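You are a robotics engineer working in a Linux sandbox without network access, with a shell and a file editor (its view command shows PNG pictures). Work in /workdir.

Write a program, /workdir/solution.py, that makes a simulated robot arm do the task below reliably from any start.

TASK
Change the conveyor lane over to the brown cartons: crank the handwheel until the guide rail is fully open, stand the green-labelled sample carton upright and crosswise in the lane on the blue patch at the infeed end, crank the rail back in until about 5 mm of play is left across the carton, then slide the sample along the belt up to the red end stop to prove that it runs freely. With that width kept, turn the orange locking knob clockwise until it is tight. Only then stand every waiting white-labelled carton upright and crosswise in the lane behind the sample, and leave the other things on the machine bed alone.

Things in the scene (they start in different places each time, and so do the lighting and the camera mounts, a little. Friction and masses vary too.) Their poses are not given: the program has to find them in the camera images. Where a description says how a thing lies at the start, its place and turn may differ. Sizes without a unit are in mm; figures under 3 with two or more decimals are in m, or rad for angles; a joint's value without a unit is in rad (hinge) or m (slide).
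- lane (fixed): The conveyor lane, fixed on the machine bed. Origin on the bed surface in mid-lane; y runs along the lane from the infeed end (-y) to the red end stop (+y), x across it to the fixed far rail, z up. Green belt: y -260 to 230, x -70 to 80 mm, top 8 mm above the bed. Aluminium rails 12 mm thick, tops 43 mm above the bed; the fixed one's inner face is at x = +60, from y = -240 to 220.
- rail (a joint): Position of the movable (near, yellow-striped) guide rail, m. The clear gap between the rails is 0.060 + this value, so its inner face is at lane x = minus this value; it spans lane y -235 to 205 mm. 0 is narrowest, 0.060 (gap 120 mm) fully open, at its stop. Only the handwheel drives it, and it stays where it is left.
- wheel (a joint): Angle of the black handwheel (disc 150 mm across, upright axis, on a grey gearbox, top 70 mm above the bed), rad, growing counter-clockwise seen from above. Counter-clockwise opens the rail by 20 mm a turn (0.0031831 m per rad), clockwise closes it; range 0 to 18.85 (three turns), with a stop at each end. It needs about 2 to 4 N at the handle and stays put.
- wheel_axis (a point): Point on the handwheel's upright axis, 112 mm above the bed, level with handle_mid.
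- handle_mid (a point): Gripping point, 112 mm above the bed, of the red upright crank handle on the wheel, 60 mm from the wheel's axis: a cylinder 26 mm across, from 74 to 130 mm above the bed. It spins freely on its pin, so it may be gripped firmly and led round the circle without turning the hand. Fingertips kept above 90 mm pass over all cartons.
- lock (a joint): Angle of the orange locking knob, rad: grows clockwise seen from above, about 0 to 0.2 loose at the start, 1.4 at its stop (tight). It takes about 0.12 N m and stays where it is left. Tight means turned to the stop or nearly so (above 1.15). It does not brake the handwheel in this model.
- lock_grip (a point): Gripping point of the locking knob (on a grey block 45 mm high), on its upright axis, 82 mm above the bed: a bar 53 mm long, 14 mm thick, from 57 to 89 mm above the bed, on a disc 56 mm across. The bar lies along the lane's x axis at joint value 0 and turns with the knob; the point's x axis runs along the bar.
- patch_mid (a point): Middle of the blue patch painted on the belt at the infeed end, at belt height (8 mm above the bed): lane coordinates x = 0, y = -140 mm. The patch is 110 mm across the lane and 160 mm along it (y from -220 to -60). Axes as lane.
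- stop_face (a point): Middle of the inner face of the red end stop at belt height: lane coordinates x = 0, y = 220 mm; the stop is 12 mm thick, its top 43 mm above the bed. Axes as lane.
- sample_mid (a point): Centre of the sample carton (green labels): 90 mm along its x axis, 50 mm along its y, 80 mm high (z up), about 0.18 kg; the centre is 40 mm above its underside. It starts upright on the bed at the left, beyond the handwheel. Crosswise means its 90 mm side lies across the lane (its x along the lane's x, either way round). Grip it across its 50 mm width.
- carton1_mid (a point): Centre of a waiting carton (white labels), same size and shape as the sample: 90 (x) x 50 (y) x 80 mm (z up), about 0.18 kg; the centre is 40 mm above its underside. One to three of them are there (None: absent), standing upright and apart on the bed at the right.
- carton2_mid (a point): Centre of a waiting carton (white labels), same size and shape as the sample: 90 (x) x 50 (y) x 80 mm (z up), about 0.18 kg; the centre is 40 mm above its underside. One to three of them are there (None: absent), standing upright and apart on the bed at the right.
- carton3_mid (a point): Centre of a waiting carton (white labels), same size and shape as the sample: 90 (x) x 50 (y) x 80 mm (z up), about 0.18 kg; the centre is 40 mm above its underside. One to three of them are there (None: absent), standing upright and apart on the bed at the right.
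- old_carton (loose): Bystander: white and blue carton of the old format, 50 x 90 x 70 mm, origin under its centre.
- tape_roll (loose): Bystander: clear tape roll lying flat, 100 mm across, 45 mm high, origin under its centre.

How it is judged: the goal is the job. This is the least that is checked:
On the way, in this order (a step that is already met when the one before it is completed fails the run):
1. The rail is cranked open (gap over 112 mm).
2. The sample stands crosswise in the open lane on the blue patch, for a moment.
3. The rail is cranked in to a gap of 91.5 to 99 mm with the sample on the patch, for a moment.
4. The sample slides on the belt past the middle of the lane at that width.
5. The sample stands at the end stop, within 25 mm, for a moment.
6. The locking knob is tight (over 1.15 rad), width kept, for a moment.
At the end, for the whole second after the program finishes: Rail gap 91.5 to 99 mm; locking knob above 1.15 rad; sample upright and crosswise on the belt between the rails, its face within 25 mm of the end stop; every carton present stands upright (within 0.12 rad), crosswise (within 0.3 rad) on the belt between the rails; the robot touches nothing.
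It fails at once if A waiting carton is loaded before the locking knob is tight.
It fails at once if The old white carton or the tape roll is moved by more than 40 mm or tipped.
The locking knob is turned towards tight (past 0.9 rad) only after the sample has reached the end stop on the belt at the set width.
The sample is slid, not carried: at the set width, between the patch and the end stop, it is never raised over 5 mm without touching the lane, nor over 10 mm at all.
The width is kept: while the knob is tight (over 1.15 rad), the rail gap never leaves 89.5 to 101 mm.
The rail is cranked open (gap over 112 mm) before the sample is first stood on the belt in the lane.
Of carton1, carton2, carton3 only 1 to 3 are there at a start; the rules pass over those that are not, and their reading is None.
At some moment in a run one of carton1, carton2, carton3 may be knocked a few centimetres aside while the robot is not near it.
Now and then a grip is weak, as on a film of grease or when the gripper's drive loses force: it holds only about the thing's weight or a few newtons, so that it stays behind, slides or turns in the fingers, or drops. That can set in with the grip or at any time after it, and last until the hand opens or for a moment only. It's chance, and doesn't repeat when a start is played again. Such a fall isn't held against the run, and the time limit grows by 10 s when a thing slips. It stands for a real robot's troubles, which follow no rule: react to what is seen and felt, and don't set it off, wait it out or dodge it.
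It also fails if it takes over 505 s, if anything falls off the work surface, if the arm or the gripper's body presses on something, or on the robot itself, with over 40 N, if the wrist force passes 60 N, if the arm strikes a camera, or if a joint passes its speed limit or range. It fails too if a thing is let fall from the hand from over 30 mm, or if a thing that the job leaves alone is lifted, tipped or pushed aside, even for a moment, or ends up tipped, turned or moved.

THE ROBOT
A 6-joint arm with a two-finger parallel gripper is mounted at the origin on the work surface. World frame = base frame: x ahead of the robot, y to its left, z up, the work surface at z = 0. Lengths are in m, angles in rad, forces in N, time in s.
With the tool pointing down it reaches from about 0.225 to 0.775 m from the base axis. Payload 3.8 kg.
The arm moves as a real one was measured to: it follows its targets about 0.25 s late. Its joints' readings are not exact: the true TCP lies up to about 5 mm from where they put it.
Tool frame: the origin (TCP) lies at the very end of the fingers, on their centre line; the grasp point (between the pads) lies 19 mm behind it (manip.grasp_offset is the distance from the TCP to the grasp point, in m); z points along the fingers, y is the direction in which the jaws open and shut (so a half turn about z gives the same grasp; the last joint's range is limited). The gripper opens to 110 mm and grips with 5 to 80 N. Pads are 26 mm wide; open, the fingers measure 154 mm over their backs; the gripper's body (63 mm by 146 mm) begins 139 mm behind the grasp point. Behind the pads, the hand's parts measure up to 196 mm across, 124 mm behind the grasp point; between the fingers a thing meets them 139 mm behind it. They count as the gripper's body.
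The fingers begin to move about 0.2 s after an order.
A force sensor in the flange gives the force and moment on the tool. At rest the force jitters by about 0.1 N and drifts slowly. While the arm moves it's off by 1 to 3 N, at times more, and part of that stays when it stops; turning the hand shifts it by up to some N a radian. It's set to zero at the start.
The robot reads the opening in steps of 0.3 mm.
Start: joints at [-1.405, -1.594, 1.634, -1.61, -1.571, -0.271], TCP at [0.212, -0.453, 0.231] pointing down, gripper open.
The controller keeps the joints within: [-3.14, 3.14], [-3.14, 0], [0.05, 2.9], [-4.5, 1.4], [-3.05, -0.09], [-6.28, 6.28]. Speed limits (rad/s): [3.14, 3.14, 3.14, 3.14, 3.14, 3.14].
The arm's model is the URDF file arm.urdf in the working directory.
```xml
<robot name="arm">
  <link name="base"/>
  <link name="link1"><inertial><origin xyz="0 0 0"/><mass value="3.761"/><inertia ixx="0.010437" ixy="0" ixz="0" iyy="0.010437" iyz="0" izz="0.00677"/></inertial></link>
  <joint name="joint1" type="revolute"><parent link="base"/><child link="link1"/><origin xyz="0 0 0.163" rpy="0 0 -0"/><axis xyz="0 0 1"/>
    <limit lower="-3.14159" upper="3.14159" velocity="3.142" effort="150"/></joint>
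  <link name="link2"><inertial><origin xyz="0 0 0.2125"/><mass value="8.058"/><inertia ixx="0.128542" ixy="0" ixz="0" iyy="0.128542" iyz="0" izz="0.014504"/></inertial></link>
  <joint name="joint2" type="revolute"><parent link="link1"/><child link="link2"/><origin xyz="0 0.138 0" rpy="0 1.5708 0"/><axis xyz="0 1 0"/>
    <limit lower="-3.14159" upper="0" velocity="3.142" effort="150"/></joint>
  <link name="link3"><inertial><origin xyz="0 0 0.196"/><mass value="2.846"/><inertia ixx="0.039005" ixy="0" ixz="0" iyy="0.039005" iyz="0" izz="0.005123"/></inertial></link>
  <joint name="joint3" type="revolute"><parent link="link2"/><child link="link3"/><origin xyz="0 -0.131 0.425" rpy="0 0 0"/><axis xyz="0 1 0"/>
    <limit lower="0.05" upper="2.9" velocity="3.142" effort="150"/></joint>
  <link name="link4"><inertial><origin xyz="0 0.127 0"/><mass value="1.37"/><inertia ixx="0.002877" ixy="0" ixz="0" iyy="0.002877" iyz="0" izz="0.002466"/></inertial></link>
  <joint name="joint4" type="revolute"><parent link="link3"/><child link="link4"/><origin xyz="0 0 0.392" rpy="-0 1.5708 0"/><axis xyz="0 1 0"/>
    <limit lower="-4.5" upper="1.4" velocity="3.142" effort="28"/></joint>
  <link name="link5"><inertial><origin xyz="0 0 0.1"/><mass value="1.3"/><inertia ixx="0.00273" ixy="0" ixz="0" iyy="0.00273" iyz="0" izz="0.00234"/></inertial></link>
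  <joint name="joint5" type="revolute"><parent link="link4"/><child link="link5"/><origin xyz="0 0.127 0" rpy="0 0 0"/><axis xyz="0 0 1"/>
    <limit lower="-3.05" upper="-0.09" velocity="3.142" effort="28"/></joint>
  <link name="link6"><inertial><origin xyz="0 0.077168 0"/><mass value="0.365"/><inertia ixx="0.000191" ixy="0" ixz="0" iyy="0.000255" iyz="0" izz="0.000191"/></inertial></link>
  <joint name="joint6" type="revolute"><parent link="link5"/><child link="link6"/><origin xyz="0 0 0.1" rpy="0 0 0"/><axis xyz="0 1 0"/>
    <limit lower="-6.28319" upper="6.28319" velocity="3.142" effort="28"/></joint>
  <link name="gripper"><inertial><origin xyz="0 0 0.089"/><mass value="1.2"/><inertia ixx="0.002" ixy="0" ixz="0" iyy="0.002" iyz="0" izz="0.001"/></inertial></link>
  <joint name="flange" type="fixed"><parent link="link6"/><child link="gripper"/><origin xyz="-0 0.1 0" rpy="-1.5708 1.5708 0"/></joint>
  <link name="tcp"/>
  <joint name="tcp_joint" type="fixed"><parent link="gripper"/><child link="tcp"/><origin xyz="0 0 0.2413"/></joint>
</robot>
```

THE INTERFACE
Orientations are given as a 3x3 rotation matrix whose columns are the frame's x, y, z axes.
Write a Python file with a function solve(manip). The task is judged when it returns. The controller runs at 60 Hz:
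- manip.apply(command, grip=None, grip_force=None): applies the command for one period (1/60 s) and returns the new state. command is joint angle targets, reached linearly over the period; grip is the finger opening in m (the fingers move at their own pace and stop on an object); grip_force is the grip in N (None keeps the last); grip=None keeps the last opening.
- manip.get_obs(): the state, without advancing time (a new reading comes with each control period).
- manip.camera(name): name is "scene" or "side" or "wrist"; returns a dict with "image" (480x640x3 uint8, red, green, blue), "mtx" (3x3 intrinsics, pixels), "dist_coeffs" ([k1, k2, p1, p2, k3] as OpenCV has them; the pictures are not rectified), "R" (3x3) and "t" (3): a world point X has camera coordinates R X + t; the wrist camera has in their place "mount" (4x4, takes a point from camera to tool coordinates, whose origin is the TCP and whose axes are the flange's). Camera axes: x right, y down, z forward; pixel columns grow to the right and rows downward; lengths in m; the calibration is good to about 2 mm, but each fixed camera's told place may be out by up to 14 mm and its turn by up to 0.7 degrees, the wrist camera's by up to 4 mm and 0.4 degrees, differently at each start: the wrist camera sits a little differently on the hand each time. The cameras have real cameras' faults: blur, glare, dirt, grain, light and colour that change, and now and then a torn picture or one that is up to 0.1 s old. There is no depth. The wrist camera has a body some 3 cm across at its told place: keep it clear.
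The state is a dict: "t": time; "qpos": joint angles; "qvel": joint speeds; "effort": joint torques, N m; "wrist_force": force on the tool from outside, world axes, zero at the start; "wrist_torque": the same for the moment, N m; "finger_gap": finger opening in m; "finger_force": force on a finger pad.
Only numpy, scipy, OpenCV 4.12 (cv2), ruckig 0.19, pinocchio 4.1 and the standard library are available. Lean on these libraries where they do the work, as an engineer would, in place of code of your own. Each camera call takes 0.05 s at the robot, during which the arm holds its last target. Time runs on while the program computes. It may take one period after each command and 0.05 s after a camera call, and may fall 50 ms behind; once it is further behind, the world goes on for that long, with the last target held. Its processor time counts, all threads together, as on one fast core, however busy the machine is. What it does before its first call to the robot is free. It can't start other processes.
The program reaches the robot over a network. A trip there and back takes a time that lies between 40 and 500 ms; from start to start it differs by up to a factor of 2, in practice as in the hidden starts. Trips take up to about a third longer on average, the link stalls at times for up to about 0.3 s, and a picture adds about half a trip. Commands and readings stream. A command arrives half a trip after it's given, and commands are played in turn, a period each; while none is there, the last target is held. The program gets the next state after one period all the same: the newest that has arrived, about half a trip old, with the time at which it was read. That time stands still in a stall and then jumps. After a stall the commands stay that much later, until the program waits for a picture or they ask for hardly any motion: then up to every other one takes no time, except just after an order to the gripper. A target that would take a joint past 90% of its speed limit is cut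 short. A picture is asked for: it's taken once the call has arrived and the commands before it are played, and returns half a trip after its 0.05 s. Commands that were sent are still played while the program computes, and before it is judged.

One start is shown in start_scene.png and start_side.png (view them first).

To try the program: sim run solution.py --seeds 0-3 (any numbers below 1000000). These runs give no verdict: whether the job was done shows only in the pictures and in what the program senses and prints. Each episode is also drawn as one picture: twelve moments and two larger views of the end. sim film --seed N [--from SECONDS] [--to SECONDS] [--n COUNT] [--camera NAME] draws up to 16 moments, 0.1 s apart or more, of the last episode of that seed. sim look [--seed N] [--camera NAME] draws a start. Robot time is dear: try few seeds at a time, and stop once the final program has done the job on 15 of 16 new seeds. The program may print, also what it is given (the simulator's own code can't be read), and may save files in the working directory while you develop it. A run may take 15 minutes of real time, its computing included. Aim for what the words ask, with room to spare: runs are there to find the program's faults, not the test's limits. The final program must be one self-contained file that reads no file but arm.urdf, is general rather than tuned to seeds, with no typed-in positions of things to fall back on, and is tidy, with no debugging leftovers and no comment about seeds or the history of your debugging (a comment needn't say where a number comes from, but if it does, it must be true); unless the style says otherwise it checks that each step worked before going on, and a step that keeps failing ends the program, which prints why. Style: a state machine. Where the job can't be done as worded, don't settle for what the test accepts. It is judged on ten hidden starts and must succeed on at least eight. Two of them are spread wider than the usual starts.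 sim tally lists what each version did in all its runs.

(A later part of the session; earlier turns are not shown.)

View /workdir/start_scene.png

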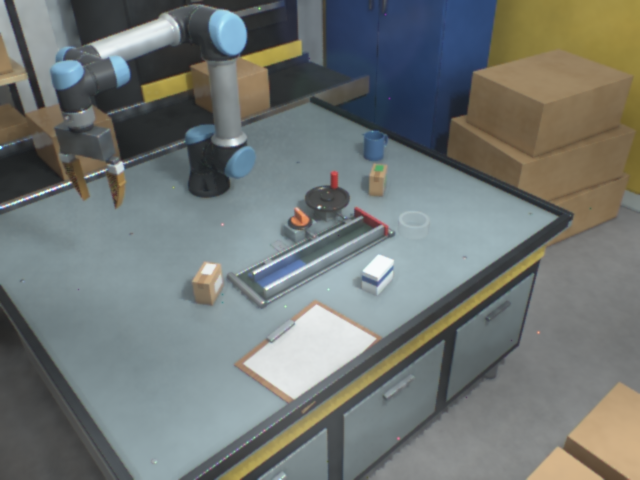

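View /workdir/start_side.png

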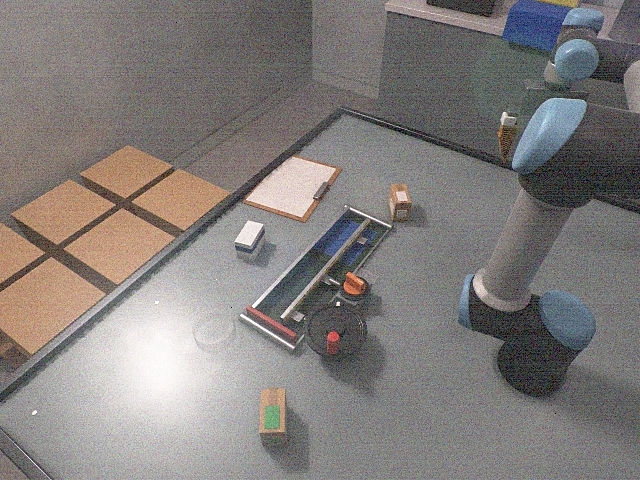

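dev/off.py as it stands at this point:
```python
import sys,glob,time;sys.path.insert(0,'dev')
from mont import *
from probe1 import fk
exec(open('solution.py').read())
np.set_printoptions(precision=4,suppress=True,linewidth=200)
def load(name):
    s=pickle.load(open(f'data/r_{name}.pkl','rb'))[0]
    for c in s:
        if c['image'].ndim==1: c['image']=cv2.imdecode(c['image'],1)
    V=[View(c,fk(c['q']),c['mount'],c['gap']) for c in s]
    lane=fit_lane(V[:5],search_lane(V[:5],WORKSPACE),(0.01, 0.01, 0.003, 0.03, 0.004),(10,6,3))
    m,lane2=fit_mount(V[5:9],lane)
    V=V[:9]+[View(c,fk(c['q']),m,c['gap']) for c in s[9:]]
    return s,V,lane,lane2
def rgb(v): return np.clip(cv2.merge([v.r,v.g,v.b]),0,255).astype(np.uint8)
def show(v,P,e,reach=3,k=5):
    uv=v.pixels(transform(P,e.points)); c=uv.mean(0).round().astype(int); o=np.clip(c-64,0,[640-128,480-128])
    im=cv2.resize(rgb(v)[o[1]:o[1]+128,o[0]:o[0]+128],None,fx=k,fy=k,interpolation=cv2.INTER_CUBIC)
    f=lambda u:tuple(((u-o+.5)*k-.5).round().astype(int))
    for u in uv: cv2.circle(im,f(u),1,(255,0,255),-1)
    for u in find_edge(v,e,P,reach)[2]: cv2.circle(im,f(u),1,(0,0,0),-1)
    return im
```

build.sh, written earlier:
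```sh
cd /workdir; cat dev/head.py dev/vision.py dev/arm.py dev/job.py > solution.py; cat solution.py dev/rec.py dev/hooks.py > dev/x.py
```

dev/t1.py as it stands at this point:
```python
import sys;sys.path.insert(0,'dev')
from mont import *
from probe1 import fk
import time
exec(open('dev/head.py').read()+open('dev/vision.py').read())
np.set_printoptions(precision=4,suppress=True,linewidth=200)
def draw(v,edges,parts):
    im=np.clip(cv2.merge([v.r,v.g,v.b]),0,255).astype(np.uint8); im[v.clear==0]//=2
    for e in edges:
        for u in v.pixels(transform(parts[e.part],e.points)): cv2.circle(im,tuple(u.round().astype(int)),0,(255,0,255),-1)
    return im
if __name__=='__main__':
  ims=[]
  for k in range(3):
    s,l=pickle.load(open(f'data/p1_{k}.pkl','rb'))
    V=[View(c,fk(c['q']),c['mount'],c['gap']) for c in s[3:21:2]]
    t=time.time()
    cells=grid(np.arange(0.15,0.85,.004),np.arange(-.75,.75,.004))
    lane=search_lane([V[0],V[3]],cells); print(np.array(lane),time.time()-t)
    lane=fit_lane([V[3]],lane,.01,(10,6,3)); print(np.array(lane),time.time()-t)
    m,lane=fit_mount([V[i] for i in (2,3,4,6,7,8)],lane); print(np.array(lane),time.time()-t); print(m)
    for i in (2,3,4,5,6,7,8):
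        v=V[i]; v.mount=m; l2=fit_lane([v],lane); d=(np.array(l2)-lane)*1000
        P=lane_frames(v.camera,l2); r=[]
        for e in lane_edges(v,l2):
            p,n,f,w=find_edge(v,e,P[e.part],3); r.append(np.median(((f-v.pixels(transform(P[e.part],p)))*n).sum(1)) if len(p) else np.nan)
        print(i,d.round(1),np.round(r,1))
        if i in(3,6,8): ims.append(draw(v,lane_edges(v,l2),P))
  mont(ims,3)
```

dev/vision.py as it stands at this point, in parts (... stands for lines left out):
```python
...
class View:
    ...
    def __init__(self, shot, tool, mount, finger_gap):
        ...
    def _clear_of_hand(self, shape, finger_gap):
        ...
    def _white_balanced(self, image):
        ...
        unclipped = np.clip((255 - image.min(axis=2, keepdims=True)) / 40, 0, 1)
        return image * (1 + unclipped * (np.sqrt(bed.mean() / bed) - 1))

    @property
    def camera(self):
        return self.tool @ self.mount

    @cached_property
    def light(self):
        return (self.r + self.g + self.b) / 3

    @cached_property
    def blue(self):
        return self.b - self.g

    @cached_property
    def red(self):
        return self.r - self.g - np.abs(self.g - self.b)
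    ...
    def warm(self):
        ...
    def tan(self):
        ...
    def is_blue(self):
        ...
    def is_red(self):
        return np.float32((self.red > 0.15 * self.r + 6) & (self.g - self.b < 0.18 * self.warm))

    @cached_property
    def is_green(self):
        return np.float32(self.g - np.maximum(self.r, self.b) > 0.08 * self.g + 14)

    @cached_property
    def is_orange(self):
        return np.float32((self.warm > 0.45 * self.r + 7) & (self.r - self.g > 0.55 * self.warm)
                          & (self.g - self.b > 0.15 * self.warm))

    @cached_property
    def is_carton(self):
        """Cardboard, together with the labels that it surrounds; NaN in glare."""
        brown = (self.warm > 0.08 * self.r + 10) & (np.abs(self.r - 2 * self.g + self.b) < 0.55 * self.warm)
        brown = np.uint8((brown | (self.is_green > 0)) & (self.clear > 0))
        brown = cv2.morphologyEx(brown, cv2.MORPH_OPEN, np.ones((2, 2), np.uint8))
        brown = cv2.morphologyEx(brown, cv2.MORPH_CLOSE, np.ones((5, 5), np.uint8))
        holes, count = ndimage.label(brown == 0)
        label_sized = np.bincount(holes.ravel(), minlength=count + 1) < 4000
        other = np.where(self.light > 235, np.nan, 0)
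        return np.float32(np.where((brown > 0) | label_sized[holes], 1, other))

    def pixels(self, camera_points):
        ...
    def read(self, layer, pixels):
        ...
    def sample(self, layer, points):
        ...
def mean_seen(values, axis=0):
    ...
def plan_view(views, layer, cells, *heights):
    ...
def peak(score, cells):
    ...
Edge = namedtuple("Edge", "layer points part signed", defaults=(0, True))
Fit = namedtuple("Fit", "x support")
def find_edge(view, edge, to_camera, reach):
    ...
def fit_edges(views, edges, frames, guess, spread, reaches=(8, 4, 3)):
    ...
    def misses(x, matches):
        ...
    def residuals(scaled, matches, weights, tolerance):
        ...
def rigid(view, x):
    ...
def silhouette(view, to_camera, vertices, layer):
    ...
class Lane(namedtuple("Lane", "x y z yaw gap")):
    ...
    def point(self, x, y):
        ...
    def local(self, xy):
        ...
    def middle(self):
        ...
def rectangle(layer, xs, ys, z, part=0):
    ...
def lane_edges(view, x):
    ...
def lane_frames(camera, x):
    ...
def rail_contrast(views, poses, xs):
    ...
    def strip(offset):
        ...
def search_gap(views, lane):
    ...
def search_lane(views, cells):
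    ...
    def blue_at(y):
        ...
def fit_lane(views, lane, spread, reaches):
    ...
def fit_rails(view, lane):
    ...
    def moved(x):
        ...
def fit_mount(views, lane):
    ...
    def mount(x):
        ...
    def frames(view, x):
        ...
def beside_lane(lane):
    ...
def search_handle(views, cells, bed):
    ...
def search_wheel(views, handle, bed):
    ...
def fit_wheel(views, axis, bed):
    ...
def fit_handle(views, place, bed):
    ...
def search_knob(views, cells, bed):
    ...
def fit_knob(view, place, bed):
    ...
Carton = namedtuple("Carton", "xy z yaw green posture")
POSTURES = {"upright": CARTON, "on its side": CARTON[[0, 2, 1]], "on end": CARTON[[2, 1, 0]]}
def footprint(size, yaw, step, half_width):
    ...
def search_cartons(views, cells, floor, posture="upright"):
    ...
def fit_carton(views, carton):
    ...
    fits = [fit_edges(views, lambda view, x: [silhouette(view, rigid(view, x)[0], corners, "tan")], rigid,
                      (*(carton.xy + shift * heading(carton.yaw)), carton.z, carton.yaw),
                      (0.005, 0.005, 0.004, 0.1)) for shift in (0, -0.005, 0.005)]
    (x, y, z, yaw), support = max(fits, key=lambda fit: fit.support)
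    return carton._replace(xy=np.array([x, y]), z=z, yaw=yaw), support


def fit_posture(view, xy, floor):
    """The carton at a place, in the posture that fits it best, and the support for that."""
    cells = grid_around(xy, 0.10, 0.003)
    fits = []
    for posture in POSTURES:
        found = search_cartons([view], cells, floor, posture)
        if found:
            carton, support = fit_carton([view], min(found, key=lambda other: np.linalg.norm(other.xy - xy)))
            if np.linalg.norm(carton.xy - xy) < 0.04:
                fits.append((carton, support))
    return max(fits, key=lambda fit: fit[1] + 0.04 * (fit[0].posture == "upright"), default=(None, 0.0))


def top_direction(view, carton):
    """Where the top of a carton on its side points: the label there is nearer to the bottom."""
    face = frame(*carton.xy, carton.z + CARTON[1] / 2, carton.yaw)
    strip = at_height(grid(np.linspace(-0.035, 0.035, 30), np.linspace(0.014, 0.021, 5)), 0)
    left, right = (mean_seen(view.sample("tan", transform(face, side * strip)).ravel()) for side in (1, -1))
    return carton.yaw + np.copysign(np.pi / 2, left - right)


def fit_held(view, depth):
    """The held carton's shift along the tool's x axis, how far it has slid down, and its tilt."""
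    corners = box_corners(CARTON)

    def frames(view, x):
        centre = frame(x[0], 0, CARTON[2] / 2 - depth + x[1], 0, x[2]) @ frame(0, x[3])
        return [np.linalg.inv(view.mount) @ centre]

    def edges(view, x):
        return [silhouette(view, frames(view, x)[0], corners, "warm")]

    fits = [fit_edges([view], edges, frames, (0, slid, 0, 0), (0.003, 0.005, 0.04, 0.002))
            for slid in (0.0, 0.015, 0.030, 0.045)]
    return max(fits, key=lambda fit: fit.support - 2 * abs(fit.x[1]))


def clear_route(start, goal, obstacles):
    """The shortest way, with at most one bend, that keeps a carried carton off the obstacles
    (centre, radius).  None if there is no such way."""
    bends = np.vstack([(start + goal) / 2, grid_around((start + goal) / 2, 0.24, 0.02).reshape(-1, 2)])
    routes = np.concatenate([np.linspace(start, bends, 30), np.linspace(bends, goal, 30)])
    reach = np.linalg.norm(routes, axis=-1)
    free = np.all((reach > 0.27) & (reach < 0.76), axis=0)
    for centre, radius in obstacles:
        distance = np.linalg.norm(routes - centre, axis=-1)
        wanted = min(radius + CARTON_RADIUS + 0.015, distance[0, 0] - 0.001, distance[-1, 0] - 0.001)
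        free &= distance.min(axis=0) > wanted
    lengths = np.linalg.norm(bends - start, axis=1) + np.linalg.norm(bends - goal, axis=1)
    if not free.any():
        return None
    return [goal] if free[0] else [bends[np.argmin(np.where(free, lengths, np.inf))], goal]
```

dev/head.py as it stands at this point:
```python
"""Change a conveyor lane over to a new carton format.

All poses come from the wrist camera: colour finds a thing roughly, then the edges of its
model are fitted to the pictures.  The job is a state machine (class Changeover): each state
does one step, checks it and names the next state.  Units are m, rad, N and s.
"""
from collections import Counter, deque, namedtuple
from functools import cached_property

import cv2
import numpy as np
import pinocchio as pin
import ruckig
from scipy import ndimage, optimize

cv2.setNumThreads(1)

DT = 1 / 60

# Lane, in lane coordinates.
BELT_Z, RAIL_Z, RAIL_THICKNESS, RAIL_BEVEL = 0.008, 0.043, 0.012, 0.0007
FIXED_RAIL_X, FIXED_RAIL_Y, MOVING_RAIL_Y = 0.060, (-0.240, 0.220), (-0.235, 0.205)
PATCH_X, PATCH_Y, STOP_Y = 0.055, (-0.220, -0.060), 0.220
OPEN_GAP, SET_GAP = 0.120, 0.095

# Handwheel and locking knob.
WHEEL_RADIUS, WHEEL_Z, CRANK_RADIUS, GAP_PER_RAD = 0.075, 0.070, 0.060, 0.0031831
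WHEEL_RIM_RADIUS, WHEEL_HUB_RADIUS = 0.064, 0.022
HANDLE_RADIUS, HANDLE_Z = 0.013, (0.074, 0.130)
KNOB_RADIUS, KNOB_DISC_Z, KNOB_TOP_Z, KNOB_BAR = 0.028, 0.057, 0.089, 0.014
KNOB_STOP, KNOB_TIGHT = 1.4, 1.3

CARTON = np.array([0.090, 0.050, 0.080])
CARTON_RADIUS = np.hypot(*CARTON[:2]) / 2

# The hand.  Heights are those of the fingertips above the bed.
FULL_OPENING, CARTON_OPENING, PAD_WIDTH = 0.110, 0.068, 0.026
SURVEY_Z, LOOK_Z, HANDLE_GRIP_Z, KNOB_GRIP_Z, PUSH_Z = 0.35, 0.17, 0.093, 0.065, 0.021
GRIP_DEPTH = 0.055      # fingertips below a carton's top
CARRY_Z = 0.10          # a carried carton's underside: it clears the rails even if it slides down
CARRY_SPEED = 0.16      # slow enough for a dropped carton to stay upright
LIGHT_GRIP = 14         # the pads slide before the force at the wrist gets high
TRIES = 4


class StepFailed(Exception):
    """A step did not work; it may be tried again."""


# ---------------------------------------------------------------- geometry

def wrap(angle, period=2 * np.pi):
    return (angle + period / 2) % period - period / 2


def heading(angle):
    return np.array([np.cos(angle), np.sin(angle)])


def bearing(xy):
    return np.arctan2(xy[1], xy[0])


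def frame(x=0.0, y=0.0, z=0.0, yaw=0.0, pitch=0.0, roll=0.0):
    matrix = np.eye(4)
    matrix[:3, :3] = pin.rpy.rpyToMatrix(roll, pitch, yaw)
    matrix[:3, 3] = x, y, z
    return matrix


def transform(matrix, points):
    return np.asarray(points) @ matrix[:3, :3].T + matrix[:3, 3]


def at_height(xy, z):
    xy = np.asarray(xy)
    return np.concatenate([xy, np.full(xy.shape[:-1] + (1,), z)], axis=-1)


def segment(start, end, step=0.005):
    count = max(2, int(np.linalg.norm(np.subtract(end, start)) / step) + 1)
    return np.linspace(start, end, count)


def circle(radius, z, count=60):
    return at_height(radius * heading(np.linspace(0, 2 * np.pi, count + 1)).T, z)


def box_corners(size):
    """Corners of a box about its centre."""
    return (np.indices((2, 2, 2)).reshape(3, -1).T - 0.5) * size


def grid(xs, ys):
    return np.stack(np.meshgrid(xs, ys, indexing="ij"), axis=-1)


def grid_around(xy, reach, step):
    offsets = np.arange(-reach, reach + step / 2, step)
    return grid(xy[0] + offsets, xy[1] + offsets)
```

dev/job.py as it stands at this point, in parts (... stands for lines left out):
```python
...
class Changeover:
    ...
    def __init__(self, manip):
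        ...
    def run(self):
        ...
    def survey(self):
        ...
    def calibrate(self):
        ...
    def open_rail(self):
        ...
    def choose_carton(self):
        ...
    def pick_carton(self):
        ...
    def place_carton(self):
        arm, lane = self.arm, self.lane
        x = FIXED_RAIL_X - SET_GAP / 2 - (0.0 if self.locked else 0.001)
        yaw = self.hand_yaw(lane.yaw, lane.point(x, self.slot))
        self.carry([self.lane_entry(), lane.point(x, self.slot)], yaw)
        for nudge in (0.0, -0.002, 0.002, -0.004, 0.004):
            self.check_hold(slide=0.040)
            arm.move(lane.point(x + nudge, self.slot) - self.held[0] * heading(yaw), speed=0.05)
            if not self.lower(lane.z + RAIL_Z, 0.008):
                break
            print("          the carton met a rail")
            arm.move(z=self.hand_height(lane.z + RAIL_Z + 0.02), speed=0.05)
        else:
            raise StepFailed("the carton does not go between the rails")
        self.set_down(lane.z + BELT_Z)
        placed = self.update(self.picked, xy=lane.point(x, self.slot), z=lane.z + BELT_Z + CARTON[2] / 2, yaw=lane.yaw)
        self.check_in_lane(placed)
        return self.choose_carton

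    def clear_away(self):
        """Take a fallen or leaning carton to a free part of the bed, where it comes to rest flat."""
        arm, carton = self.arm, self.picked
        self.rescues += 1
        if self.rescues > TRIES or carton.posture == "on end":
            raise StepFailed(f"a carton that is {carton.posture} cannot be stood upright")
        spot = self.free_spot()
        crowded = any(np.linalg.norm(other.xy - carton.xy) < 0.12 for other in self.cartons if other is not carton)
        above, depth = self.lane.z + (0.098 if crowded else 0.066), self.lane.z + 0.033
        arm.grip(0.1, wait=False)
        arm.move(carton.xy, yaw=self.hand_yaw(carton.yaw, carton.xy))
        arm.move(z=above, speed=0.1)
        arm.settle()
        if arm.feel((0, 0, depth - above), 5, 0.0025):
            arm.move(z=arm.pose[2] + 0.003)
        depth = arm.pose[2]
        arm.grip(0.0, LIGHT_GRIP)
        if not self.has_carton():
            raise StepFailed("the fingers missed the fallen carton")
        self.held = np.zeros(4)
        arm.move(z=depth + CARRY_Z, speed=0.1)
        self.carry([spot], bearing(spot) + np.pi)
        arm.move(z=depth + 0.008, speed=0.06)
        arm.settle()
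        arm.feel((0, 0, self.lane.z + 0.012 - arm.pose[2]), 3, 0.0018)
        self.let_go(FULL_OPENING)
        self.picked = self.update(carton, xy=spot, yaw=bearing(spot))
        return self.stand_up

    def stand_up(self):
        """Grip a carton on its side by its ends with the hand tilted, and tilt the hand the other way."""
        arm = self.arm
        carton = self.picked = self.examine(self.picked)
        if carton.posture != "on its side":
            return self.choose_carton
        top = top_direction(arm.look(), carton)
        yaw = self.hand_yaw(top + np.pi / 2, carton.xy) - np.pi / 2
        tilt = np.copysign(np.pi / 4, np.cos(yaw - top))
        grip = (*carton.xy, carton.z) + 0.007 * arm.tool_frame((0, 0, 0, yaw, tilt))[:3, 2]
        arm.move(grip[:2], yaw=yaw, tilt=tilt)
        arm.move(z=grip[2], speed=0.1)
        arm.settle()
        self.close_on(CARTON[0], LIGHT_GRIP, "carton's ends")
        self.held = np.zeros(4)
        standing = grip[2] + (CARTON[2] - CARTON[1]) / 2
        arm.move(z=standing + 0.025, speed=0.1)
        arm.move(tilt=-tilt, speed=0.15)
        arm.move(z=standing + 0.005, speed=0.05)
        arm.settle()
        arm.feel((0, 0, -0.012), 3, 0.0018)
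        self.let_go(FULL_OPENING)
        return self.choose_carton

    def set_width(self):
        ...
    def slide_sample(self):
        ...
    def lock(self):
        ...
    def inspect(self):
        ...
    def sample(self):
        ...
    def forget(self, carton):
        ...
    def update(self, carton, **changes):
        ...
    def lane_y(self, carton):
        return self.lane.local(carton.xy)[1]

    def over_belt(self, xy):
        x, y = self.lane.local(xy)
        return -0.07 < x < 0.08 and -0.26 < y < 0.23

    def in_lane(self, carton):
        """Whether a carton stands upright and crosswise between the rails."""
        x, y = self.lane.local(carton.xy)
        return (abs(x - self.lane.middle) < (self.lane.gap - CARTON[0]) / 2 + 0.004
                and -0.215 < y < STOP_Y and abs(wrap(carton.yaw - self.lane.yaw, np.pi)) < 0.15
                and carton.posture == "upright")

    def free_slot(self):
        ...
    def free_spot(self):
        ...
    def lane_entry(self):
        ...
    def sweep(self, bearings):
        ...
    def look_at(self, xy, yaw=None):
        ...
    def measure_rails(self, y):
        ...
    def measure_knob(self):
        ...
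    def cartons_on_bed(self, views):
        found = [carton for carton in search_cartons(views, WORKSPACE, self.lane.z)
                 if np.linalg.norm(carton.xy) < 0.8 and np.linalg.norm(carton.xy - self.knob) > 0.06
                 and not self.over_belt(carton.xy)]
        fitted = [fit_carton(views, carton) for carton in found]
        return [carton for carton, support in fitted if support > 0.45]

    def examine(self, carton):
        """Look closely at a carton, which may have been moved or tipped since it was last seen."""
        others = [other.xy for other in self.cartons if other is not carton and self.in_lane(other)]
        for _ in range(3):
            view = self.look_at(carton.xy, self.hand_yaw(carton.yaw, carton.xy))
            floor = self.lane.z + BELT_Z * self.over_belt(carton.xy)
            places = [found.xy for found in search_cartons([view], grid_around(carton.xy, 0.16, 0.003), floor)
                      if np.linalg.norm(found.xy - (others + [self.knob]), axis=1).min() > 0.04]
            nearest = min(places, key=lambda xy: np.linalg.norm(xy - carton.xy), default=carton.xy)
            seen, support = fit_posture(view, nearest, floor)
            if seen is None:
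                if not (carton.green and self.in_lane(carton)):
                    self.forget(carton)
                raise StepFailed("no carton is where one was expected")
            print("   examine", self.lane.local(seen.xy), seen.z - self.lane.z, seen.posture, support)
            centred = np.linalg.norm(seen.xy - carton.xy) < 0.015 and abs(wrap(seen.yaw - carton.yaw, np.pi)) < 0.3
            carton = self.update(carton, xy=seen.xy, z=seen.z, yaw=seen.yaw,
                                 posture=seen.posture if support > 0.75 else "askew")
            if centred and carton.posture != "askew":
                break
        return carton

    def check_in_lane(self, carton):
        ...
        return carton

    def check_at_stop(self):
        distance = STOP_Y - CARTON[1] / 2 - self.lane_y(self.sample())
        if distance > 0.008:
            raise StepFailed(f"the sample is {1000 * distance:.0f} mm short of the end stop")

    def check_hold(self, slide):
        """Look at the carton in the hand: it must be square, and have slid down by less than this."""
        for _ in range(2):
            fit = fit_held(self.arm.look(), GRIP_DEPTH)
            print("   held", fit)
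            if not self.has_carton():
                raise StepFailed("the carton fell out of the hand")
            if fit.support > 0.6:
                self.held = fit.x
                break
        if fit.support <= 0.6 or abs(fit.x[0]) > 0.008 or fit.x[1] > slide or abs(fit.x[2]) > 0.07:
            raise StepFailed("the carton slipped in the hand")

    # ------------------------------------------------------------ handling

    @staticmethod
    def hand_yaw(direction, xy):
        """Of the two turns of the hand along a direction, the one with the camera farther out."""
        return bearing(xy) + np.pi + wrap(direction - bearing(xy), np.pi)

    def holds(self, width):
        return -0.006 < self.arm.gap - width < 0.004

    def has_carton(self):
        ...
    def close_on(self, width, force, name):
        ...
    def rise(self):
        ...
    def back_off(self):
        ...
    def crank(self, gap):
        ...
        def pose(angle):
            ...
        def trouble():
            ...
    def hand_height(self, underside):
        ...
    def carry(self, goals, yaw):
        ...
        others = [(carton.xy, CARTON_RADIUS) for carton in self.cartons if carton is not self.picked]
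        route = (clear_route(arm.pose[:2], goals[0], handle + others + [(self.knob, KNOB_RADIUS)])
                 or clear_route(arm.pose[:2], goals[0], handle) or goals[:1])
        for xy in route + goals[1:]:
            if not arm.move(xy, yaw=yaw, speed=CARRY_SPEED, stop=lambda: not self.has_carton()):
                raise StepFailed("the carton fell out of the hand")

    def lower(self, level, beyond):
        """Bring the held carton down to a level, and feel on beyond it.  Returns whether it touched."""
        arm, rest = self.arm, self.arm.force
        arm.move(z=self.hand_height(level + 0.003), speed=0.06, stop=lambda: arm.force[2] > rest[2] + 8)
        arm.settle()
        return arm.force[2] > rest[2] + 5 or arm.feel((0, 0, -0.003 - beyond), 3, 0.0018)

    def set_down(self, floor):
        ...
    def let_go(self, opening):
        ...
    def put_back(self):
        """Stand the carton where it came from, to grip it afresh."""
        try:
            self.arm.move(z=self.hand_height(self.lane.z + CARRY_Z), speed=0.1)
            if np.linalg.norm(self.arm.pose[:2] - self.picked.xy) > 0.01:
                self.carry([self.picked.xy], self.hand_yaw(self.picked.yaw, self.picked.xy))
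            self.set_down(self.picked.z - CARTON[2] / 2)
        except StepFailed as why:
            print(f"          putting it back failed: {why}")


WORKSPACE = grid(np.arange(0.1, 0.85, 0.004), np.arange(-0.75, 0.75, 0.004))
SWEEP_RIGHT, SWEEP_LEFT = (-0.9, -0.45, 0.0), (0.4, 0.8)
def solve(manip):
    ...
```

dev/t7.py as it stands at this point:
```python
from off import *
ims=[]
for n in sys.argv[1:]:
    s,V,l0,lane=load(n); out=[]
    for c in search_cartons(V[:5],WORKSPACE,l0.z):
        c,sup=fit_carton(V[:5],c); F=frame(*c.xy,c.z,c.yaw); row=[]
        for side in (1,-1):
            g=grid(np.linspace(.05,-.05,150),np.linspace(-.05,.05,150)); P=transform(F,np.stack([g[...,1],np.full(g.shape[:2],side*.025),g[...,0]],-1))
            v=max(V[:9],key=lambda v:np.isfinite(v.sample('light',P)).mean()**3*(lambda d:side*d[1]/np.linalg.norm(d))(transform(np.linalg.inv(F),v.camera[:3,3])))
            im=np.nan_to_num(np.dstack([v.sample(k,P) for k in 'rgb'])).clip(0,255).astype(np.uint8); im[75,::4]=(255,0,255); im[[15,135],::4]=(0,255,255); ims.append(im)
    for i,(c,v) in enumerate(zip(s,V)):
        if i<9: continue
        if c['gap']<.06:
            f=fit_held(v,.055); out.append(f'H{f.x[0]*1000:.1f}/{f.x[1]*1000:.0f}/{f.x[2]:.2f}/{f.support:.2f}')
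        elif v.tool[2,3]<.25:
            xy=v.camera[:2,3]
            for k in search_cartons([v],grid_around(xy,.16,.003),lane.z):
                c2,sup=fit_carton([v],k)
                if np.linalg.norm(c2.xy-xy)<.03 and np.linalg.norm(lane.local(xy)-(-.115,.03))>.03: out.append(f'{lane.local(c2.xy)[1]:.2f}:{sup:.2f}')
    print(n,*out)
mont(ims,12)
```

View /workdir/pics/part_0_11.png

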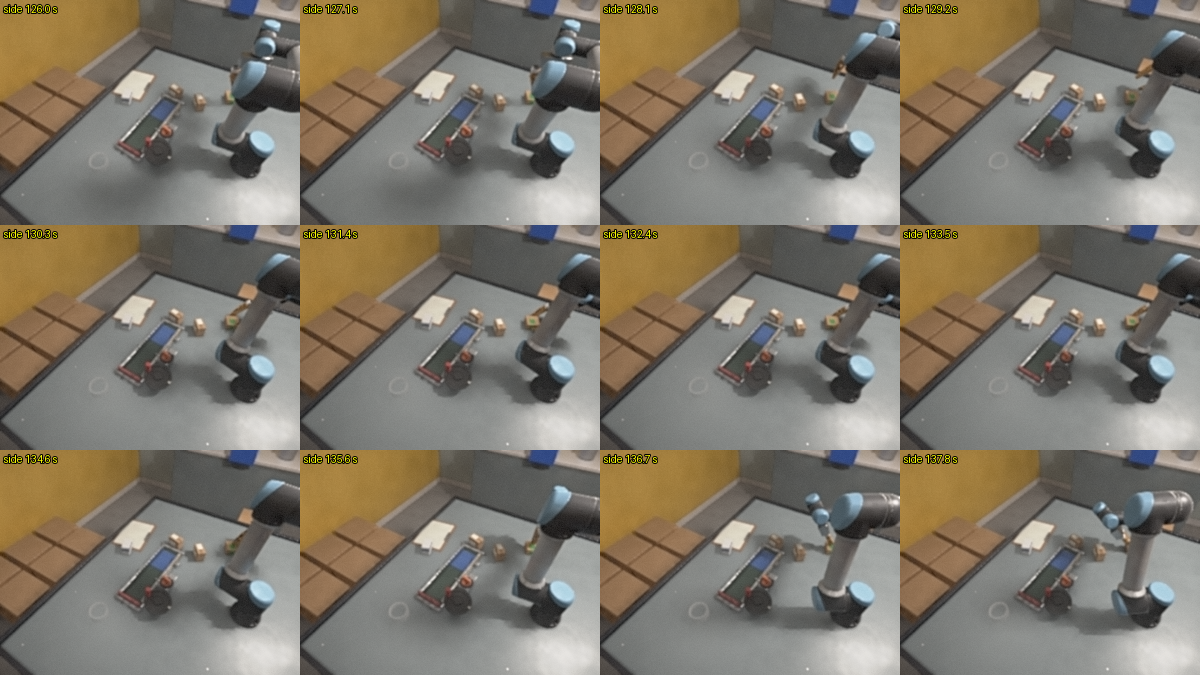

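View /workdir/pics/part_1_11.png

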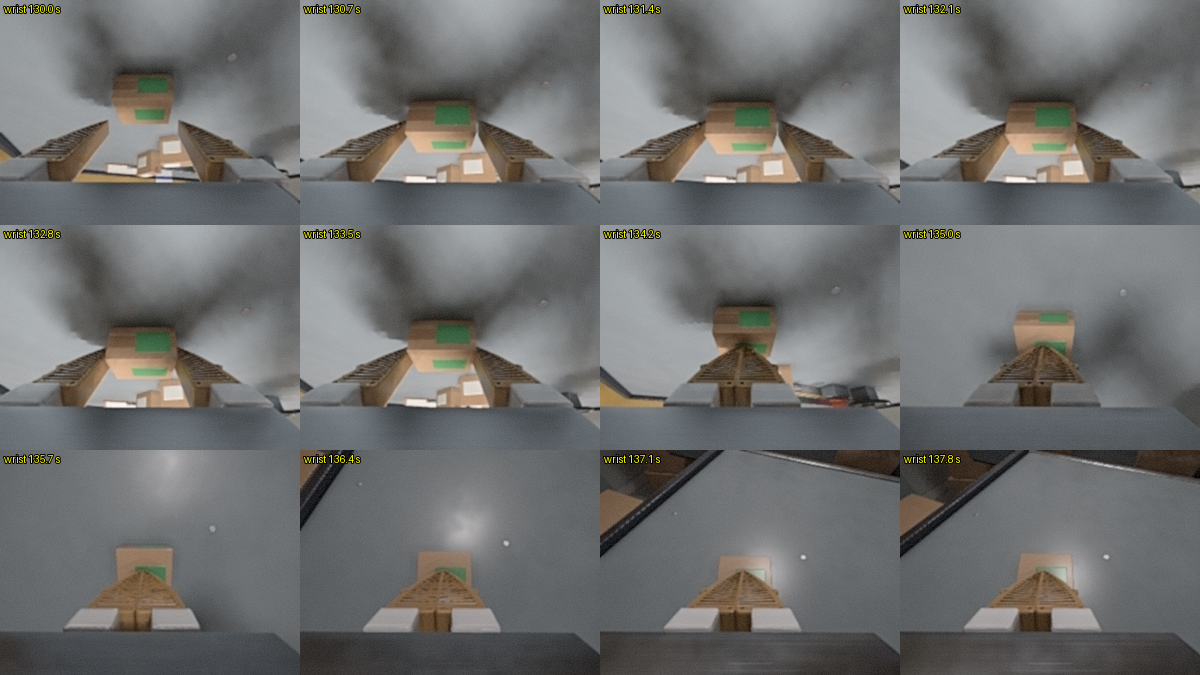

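```bash
cd /workdir; cat > dev/t8.py <<'E'
from off import *
for n in sys.argv[1:]:
    s,V,l0,lane=load(n); v=V[12]
    c=min(search_cartons([v],grid_around(v.camera[:2,3],.1,.003),lane.z),key=lambda c:np.linalg.norm(c.xy-v.camera[:2,3])); c,sup=fit_carton([v],c)
    g=grid_around((0,0),.05,.00025); G=v.sample('g',transform(frame(*c.xy,c.z+.04,c.yaw),at_height(g,0)))-v.sample('r',transform(frame(*c.xy,c.z+.04,c.yaw),at_height(g,0)))
    m=(G>(np.nanpercentile(G,97)-35)/2); lab,k=ndimage.label(ndimage.binary_opening(m,iterations=8)); i=np.argmax([np.nanmean(G[lab==j]) for j in range(1,k+1)])+1; p=g[lab==i]*1000
    print(n,'label',np.percentile(p[:,0],[.3,99.7]),np.percentile(p[:,1],[.3,99.7]))
    for c in search_cartons(V[:5],WORKSPACE,l0.z):
        c,sup=fit_carton(V[:5],c); P=transform(frame(*c.xy,c.z+.04,c.yaw),at_height(grid(np.linspace(-.04,.04,20),np.linspace(-.02,.02,12)),0))
        print('    ',l0.local(c.xy),round(sup,2),[round(float(np.nanpercentile(v.sample('warm',P)/v.sample('r',P),75)),2) for v in V[:5] if np.isfinite(v.sample('r',P)).mean()>.7])
    print('   white',[round(float(np.percentile((v.warm/v.r)[(v.clear>0)&(v.b>150)],97)),2) if (v.b>150).sum()>999 else 0 for v in V[:5]])
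E
python3 dev/t8.py 491e82 c94ed8 3d79b6 ffdffa 3840a6 s15 6206a4 787fdb f57431
```

```text
491e82 label [-7.25 37.25] [-14.75  14.75]
     [-0.2971 -0.2873] 0.5 [0.48]
     [-0.1204 -0.4501] 0.91 [0.53, 0.54]
     [-0.2526 -0.1521] 0.61 [0.51]
     [-0.2217  0.4055] 0.9 [0.3, 0.37, 0.52]
     [ 0.1259 -0.0967] 0.49 [0.17, 0.15]
     [ 0.1654 -0.0531] 0.14 [0.17]
     [-0.1201  0.0517] 0.26 [0.7, 0.73, 0.78, 0.96]
     [ 0.1479 -0.2668] 0.18 []
     [ 0.1376 -0.1712] 0.47 []
   white [0.18, 0.17, 0.17, 0.17, 0.11]
c94ed8 label [-6.75 37.25] [-14.75  14.5 ]
     [-0.1506  0.3987] 0.99 [0.45, 0.42, 0.41]
     [-0.2028 -0.2716] 0.88 [0.43]
     [-0.0378 -0.4661] 0.78 [0.43, 0.31, 0.31]
     [-0.1927 -0.3973] 0.88 [0.43, 0.38, 0.26]
   white [0.06, 0.04, 0.11, 0.04, 0.01]
3d79b6 label [-6.5  37.25] [-15.    14.75]
     [-0.1469  0.3457] 0.91 [0.46, 0.44, 0.42]
     [-0.1265 -0.4062] 0.64 [0.44, 0.33]
   white [0.07, 0.06, 0.06, 0.06, 0.07]
ffdffa label [-37.25   7.  ] [-14.75  14.5 ]
     [-0.2002 -0.0689] 0.8 [0.38]
     [-0.166   0.3594] 0.74 [0.32, 0.33, 0.44]
     [-0.2306 -0.2463] 0.71 [0.43, 0.43, 0.44]
   white [0.04, 0.07, 0.09, 0.11, 0.0]
3840a6 label [-7.25 37.5 ] [-14.25  14.5 ]
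     [-0.173 -0.228] 0.85 [0.43, 0.41]
     [-0.0584  0.3743] 0.78 [0.18, 0.34, 0.44]
     [-0.1478 -0.3649] 0.87 [0.42, 0.4, 0.45]
   white [0.08, 0.07, 0.09, 0.08, -0.0]
s15 label [-6.5  37.75] [-14.25  14.75]
     [-0.1374  0.32  ] 0.68 [0.32, 0.39, 0.32]
     [-0.1667 -0.198 ] 0.69 [0.39, 0.39]
     [-0.2708 -0.3043] 0.82 [0.4]
   white [0.0, 0.02, 0.06, 0.04, 0.01]
6206a4 label [-6.75 37.25] [-14.25  14.5 ]
     [-0.0309 -0.3446] 0.85 [0.39, 0.44, 0.44]
     [-0.253  -0.2407] 0.83 [0.42]
     [-0.1598 -0.3174] 0.78 [0.34, 0.41, 0.42]
     [-0.1363  0.3233] 0.7 [0.29, 0.37, 0.44]
   white [0.1, 0.09, 0.12, 0.09, 0.02]
787fdb label [-37.   7.] [-14.5  14.5]
     [-0.2352 -0.128 ] 0.98 [0.45]
     [-0.2577 -0.3578] 0.78 [0.43, 0.44, 0.45]
     [-0.1601  0.3239] 0.82 [0.45, 0.45, 0.41]
   white [0.03, 0.02, 0.03, 0.02, 0.02]
f57431 label [-7. 38.] [-15.  15.]
     [-0.1495  0.3183] 0.78 [0.46, 0.46, 0.41]
     [-0.0431 -0.3199] 0.88 [0.45, 0.39, 0.4, 0.42]
     [-0.1671 -0.2965] 0.82 [0.45, 0.33]
   white [0.09, 0.11, 0.09, 0.06, 0.01]
```

```bash
cd /workdir; python3 - <<'E'
def sub(s,a,b):
    assert s.count(a)==1,(s.count(a),a); return s.replace(a,b)
s=open('dev/vision.py').read()
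s=sub(s,"self.warm > 0.08 * self.r + 10","self.warm > 0.16 * self.r + 6")
a=s.index("    def is_orange"); b=s.index("    @cached_property\n    def is_carton")
s=s[:a]+'''    def saturation(self):
        return self.warm / (self.r + 10)

    @cached_property
    def is_orange(self):
        return np.clip((self.saturation - 0.42) / 0.2, 0, 1) * (self.g - self.b > 0.15 * self.warm)

'''+s[b:]
s=sub(s,'''def fit_posture(''','''def is_cardboard(views, carton):
    """Whether the top is as strongly coloured as cardboard in some view; white in warm light is not."""
    size = POSTURES[carton.posture]
    top = at_height(grid(*np.linspace(-0.45, 0.45, 15) * size[:2, None]), size[2] / 2)
    top = transform(frame(*carton.xy, carton.z, carton.yaw), top)
    return any(np.mean(view.sample("saturation", top) > 0.24) > 0.25 for view in views)


def fit_posture(''')
s=sub(s,"if np.linalg.norm(carton.xy - xy) < 0.04:","if np.linalg.norm(carton.xy - xy) < 0.04 and is_cardboard([view], carton):")
a=s.index("def fit_held"); b=s.index("def clear_route")
s=s[:a]+'''def fit_held(view):
    """How a carton sits in the hand: its shift along the tool's x axis, how far it has slid
    down, its turn about the jaws' axis, and its shift along that axis."""
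    corners, top = box_corners(CARTON), -CARTON[2] / 2
    near_rim = Edge("light", segment((-CARTON[0] / 2, -0.02, top), (-CARTON[0] / 2, 0.02, top), 0.002), signed=False)

    def frames(view, x):
        return [np.linalg.inv(view.mount) @ frame(x[0], x[3], CARTON[2] / 2 - GRIP_DEPTH + x[1], 0, x[2])]

    def fit(label_xs, slid, turned):
        label = rectangle("tan", label_xs, (-LABEL_Y, LABEL_Y), top)
        return fit_edges([view], lambda view, x: [silhouette(view, frames(view, x)[0], corners, "warm"), near_rim, *label],
                         frames, (0, slid, turned, 0), (0.003, 0.005, 0.04, 0.002))

    fits = []
    for starts in ([(0, 0)], [(0.015, 0), (0.03, 0), (0.045, 0)], [(0.01, -0.2), (0.01, 0.2)]):
        fits += [fit(xs, *start) for start in starts for xs in (LABEL_X, (-LABEL_X[1], -LABEL_X[0]))]
        best = max(fits, key=lambda candidate: candidate.support)
        if best.support > 0.85:
            break
    return best


'''+s[b:]
open('dev/vision.py','w').write(s)
h=open('dev/head.py').read()
h=sub(h,"CARTON_RADIUS = np.hypot(*CARTON[:2]) / 2\n","CARTON_RADIUS = np.hypot(*CARTON[:2]) / 2\nLABEL_X, LABEL_Y = (-0.007, 0.0372), 0.0146     # the label on a carton's top\n")
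open('dev/head.py','w').write(h)

j=open('dev/job.py').read()
j=sub(j,'''        self.carry([self.lane_entry(), lane.point(x, self.slot)], yaw)
        for nudge in (0.0, -0.002, 0.002, -0.004, 0.004):
            self.check_hold(slide=0.040)
            arm.move(lane.point(x + nudge, self.slot) - self.held[0] * heading(yaw), speed=0.05)
''','''        self.carry([self.lane_entry(), lane.point(x, self.slot)], yaw)
        for nudge in (0.0, -0.002, 0.002, -0.004, 0.004):
            self.check_hold(slide=0.040)
            arm.move(lane.point(x + nudge, self.slot) - self.held[0] * heading(yaw), speed=0.05)
            self.pass_top(lane.z + BELT_Z + CARTON[2])
''')
j=sub(j,"lane.z + RAIL_Z + 0.02","lane.z + RAIL_Z + 0.012")
j=sub(j,'''        arm.move(z=depth + 0.008, speed=0.06)
''','''        self.pass_top(self.lane.z + (CARTON[1] if arm.gap > 0.065 else CARTON[2]))
        arm.move(z=min(arm.pose[2], depth + 0.008), speed=0.06)
''')
j=sub(j,'''        arm.move(z=standing + 0.025, speed=0.1)
        arm.move(tilt=-tilt, speed=0.15)
''','''        arm.move(z=standing + 0.025, speed=0.1)
        self.check_grip()
        arm.move(tilt=-tilt, speed=0.15)
        self.check_grip()
''')
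j=sub(j,"arm.feel((0, 0, -0.012), 3, 0.0018)","arm.feel((0, 0, -0.012), 3, 0.0015)")
j=sub(j,'''        found = [carton for carton in search_cartons(views, WORKSPACE, self.lane.z)
                 if np.linalg.norm(carton.xy) < 0.8 and np.linalg.norm(carton.xy - self.knob) > 0.06
                 and not self.over_belt(carton.xy)]
        fitted = [fit_carton(views, carton) for carton in found]
        return [carton for carton, support in fitted if support > 0.45]
''','''        fitted = [fit_carton(views, carton) for carton in search_cartons(views, WORKSPACE, self.lane.z)
                  if self.may_be_carton(carton.xy) and not self.over_belt(carton.xy)]
        return [carton for carton, support in fitted if support > 0.3 and is_cardboard(views, carton)]
''')
j=sub(j,'''if np.linalg.norm(found.xy - (others + [self.knob]), axis=1).min() > 0.04]''','''if self.may_be_carton(found.xy) and all(np.linalg.norm(found.xy - xy) > 0.04 for xy in others)]''')
j=sub(j,'''    def in_lane(self''','''    def may_be_carton(self, xy):
        """Rules out the knob, what lies behind the far rail, and what is out of reach."""
        x, y = self.lane.local(xy)
        return np.linalg.norm(xy - self.knob) > 0.06 and (x < 0.09 or abs(y) > 0.33) and np.linalg.norm(xy) < 0.82

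    def in_lane(self''')
a=j.index("    def check_hold"); b=j.index("    # ------------------------------------------------------------ handling")
j=j[:a]+'''    def check_hold(self, slide):
        """Look at the carton in the hand: it must be square, and have slid down by less than this.
        If the picture is unclear, the felt way down and the look into the lane have to tell."""
        fit = fit_held(self.arm.look())
        print("   held", fit)
        if not self.has_carton():
            raise StepFailed("the carton fell out of the hand")
        if fit.support > 0.6:
            self.held = fit.x
        if abs(self.held[0]) > 0.008 or self.held[1] > slide or abs(self.held[2]) > 0.08:
            raise StepFailed("the carton slipped in the hand")

    def check_grip(self):
        self.arm.settle()
        if not self.has_carton():
            raise StepFailed("the carton fell out of the hand")

'''+j[b:]
j=sub(j,'''    def lower(self''','''    def pass_top(self, top):
        """Feel the way down past the height of the carton's top, were it standing below the hand:
        if it falls out, that is where the closed fingers meet it."""
        arm = self.arm
        if arm.pose[2] > top - 0.005:
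            arm.move(z=min(arm.pose[2], top + 0.008), speed=0.08)
            self.check_grip()
            arm.feel((0, 0, top - 0.006 - arm.pose[2]), 3, 0.0025)
            self.check_grip()

    def lower(self''')
j=sub(j,'''            self.set_down(self.picked.z - CARTON[2] / 2)''','''            self.pass_top(self.picked.z + CARTON[2] / 2)
            self.set_down(self.picked.z - CARTON[2] / 2)''')
j=sub(j,"arm.move(z=self.hand_height(level + 0.003), speed=0.06, stop=lambda: arm.force[2] > rest[2] + 8)",
"arm.move(z=min(arm.pose[2], self.hand_height(level + 0.003)), speed=0.06,\n                 stop=lambda: arm.force[2] > rest[2] + 8)")
open('dev/job.py','w').write(j)
E
sh dev/build.sh; cat > dev/t9.py <<'E'
from off import *
for n in sys.argv[1:]:
    s,V,l0,lane=load(n); out=[]
    J=Changeover.__new__(Changeover); J.lane=l0; B=beside_lane(l0); J.knob=search_knob(V[:5],B,l0.z); h=search_handle(V[:5],B,l0.z)
    print(n,'knob',l0.local(J.knob),'wheel',l0.local(search_wheel(V[:5],h,l0.z)),[(*l0.local(c.xy).round(2).tolist(),bool(c.green)) for c in J.cartons_on_bed(V[:5])])
    for i,(c,v) in enumerate(zip(s,V)):
        if i<9: continue
        if .04<c['gap']<.06:
            t=time.time(); f=fit_held(v); out.append(f'H{f.x[0]*1000:.1f}/{f.x[1]*1000:.0f}/{f.x[2]:.2f}/{f.support:.2f}')
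        elif v.tool[2,3]<.25 and c['gap']>.1:
            xy=v.camera[:2,3]
            if np.linalg.norm(lane.local(xy)-(-.115,.03))>.03:
                c2,sup=fit_posture(v,xy,lane.z+.008*J.over_belt(xy))
                if c2: out.append(f'{lane.local(c2.xy)[1]:.2f}{c2.posture[-1]}{sup:.2f}')
    print('    ',*out)
E
python3 dev/t9.py 491e82 c94ed8 3d79b6 ffdffa 3840a6 s15 6206a4 787fdb f57431 4085bb 3f8041 b764aa
```

```text
491e82 knob [-0.114  0.029] wheel [-0.1441  0.172 ] [(-0.25, -0.15, False), (-0.22, 0.41, True), (-0.12, -0.45, False), (-0.3, -0.29, False)]
     0.40t0.96 0.41t1.00 H3.1/-0/0.06/0.59 H3.1/-0/0.06/0.61 0.41t1.00 H2.8/-2/0.06/0.63 H2.8/-2/0.06/0.66 0.41t1.00 H3.0/-0/0.06/0.65 H3.0/-0/0.06/0.70
c94ed8 knob [-0.117  0.029] wheel [-0.1452  0.17  ] [(-0.15, 0.4, True), (-0.2, -0.27, False), (-0.04, -0.47, False), (-0.19, -0.4, False)]
     0.40t1.00 H0.6/1/-0.00/0.92 0.14e1.00 -0.57e1.00 -0.57e1.00 -0.56t1.00 H0.2/2/-0.00/0.91 H-0.2/1/-0.01/1.00 -0.14t1.00 -0.14t0.89 0.19t0.99 -0.47t1.00 H0.7/1/-0.01/0.91 -0.30t0.95 H-0.1/-1/-0.00/0.81 H-0.4/1/-0.02/0.95 0.08t0.98 -0.40t1.00 H-0.0/1/0.01/0.87 H-0.4/2/-0.01/0.89 -0.04t0.93 -0.28t1.00 H-0.3/-2/0.01/0.96 H-0.7/-2/-0.01/0.94 -0.16t0.89 -0.16t0.96 -0.04t0.95 0.08t0.99 0.20t0.98
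3d79b6 knob [-0.114  0.032] wheel [-0.1432  0.1701] [(-0.15, 0.35, True), (-0.13, -0.41, False)]
     0.34t1.00 H1.0/1/0.00/0.94 0.32e1.00 -0.34e1.00 -0.34e1.00 -0.35t1.00 H-0.1/-0/-0.01/0.97 H-0.4/-2/-0.01/0.97 -0.14t1.00 -0.14t0.99 0.20t0.96 -0.37t0.90 -0.37t1.00 H-0.1/2/-0.01/0.86 -0.24t0.85 H-0.7/2/-0.01/0.82 H-1.1/0/-0.02/0.85 0.08t0.91 0.08t0.98 0.20t0.93
ffdffa knob [-0.111  0.029] wheel [-0.1444  0.1709] [(-0.2, -0.07, False), (-0.17, 0.36, True), (-0.23, -0.25, False)]
     0.36t1.00 H1.0/3/0.00/0.89 H0.2/3/-0.00/0.93 -0.14t1.00 -0.14t0.98 0.19t1.00 0.20t1.00 0.20t1.00 0.19t0.99 0.19t0.98 0.19t1.00 0.19t1.00 0.20t1.00 0.20t0.93 0.19t1.00 0.19t1.00 0.19t0.95 0.20t0.99 0.20t0.99 -0.26t1.00 H0.6/3/-0.01/0.88 -0.07t1.00 H0.0/3/-0.01/0.92 H-0.5/-2/0.01/0.85 0.08t0.92 -0.18t0.95 -0.18t1.00 -0.18t1.00 0.20t1.00 0.20t0.98 0.19t1.00 0.20t0.96 -0.18t0.99 0.08t0.95 0.20t0.99 0.20t0.99 0.19t1.00 0.20t1.00 -0.18t1.00 0.20t0.95 0.19t1.00 0.19t0.98 0.19t1.00 -0.18t0.97 0.20t0.99
3840a6 knob [-0.114  0.029] wheel [-0.1465  0.1708] [(-0.17, -0.23, False), (-0.15, -0.36, False), (-0.06, 0.37, True)]
     0.37t1.00 H0.9/1/-0.01/0.88 0.15t0.99 0.15t1.00 H-0.0/1/-0.02/0.93 H0.4/2/-0.02/0.96 -0.14t1.00 -0.14t0.99 0.20t1.00 0.20t1.00 0.20t1.00 0.20t0.98 -0.36t0.96 H0.3/3/-0.01/0.89 H-0.7/-1/-0.01/0.90 0.08t0.89 -0.16t0.98 H0.7/4/0.00/0.82 H-0.2/1/-0.02/0.89 -0.04t0.95 -0.04t0.97 0.08t0.95 0.20t1.00 0.20t0.99 0.20t1.00 0.20t0.98 -0.04t0.91 0.08t0.93 0.20t1.00 0.20t1.00 0.20t1.00 0.20t0.99 -0.04t0.93 0.08t0.96 0.20t1.00 0.20t1.00 0.20t0.98 0.20t1.00
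s15 knob [-0.114  0.032] wheel [-0.1419  0.1718] [(-0.14, 0.32, True), (-0.17, -0.2, False)]
     0.32t0.98 H0.1/22/0.00/0.93 0.32t1.00 H-0.1/3/0.00/0.99 H-0.4/2/-0.01/0.88 -0.14t1.00 -0.14t0.99 -0.14t1.00 0.19t0.98 -0.23t1.00 H-0.2/1/-0.00/0.97 H-0.4/1/-0.01/0.88 0.09t0.99 -0.31t1.00 H-0.5/3/-0.00/0.89 H-0.5/1/0.01/0.79 -0.00t0.96 -0.00t0.98 0.09t0.97 0.20t1.00 -0.00t0.95 0.09t0.97 0.20t0.99
6206a4 knob [-0.111  0.032] wheel [-0.1452  0.1691] [(-0.03, -0.34, False), (-0.25, -0.24, False), (-0.16, -0.32, False), (-0.14, 0.32, True)]
     0.32t1.00 H0.2/3/0.00/0.96 H-0.3/2/-0.01/1.00 -0.14t1.00 -0.14t1.00 0.19t1.00 -0.35t0.97 H0.2/1/-0.00/0.96 H-0.7/1/-0.02/0.96 0.09t1.00 -0.29e0.17 -0.29t0.98 H0.2/3/-0.01/0.77 H-0.7/1/-0.01/0.95 -0.01t1.00 -0.24t1.00 H0.3/7/-0.01/0.75 H-0.5/2/-0.01/0.89 -0.10t1.00 -0.10t1.00 -0.01t0.99 0.09t1.00 0.20t1.00
787fdb knob [-0.114  0.032] wheel [-0.1441  0.1694] [(-0.24, -0.13, False), (-0.26, -0.36, False), (-0.16, 0.32, True)]
     0.32t1.00 H0.5/5/-0.01/0.98 H0.4/3/0.00/0.93 -0.14t1.00 -0.14t1.00 0.19t0.99 -0.13t1.00 H0.4/3/-0.01/0.94 H-0.5/3/-0.02/0.94 0.09t0.99 -0.33t0.98 H1.5/2/-0.00/0.88 H0.3/2/-0.00/0.90 -0.01t1.00 -0.00t0.99 0.09t1.00 0.20t1.00
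f57431 knob [-0.108  0.035] wheel [-0.1359  0.1743] [(-0.15, 0.32, True), (-0.04, -0.32, False), (-0.17, -0.3, False)]
     0.32t0.98 H0.5/4/-0.01/0.89 H0.3/4/-0.00/0.97 -0.14t1.00 -0.14t0.98 0.20t1.00 -0.30t1.00 H0.1/3/0.00/0.78 H-0.3/-2/0.01/0.88 0.09t0.92 -0.30t1.00 H0.0/0/-0.01/0.81 H-0.1/-1/0.01/0.86 -0.01t0.96
4085bb knob [-0.111  0.029] wheel [-0.1444  0.1709] [(-0.2, -0.07, False), (-0.17, 0.36, True), (-0.23, -0.25, False)]
     0.36t1.00 H0.7/5/-0.00/0.92 H-0.1/5/-0.00/0.97 -0.14t1.00 -0.14t1.00 0.20t1.00 -0.26t1.00 H0.3/5/-0.01/0.82 H-0.2/5/0.00/0.88 0.09d0.77 -0.07t0.99 H-0.1/8/-0.01/0.88 -0.07t0.97 H-0.0/9/-0.01/0.86 -0.07t1.00 H-0.1/8/-0.00/0.88 -0.07t1.00 H-0.1/8/-0.00/0.89
3f8041 knob [-0.114  0.029] wheel [-0.1465  0.1708] [(-0.17, -0.23, False), (-0.15, -0.36, False), (-0.06, 0.37, True)]
     0.37t0.99 H1.0/3/-0.01/0.94 H0.7/1/-0.01/0.94 -0.14t1.00 -0.14t1.00 0.20t1.00 -0.16t0.99 H0.7/9/0.00/0.85 H-0.3/0/-0.02/0.86 0.09t0.97 -0.36t1.00 H0.5/2/-0.01/0.88 H-0.4/-0/-0.02/0.88 -0.01t0.95
b764aa knob [-0.114  0.032] wheel [-0.1432  0.1701] [(-0.15, 0.35, True), (-0.13, -0.41, False)]
     0.34t1.00 H1.2/6/-0.00/0.88 H0.3/1/-0.01/0.93 -0.14t1.00 -0.14t0.96 0.19t0.95 -0.37t0.90 -0.37t1.00 H-0.2/1/-0.01/0.86 H-0.4/-2/-0.00/0.90 0.09t0.93 0.09t0.98 0.20t0.99
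```

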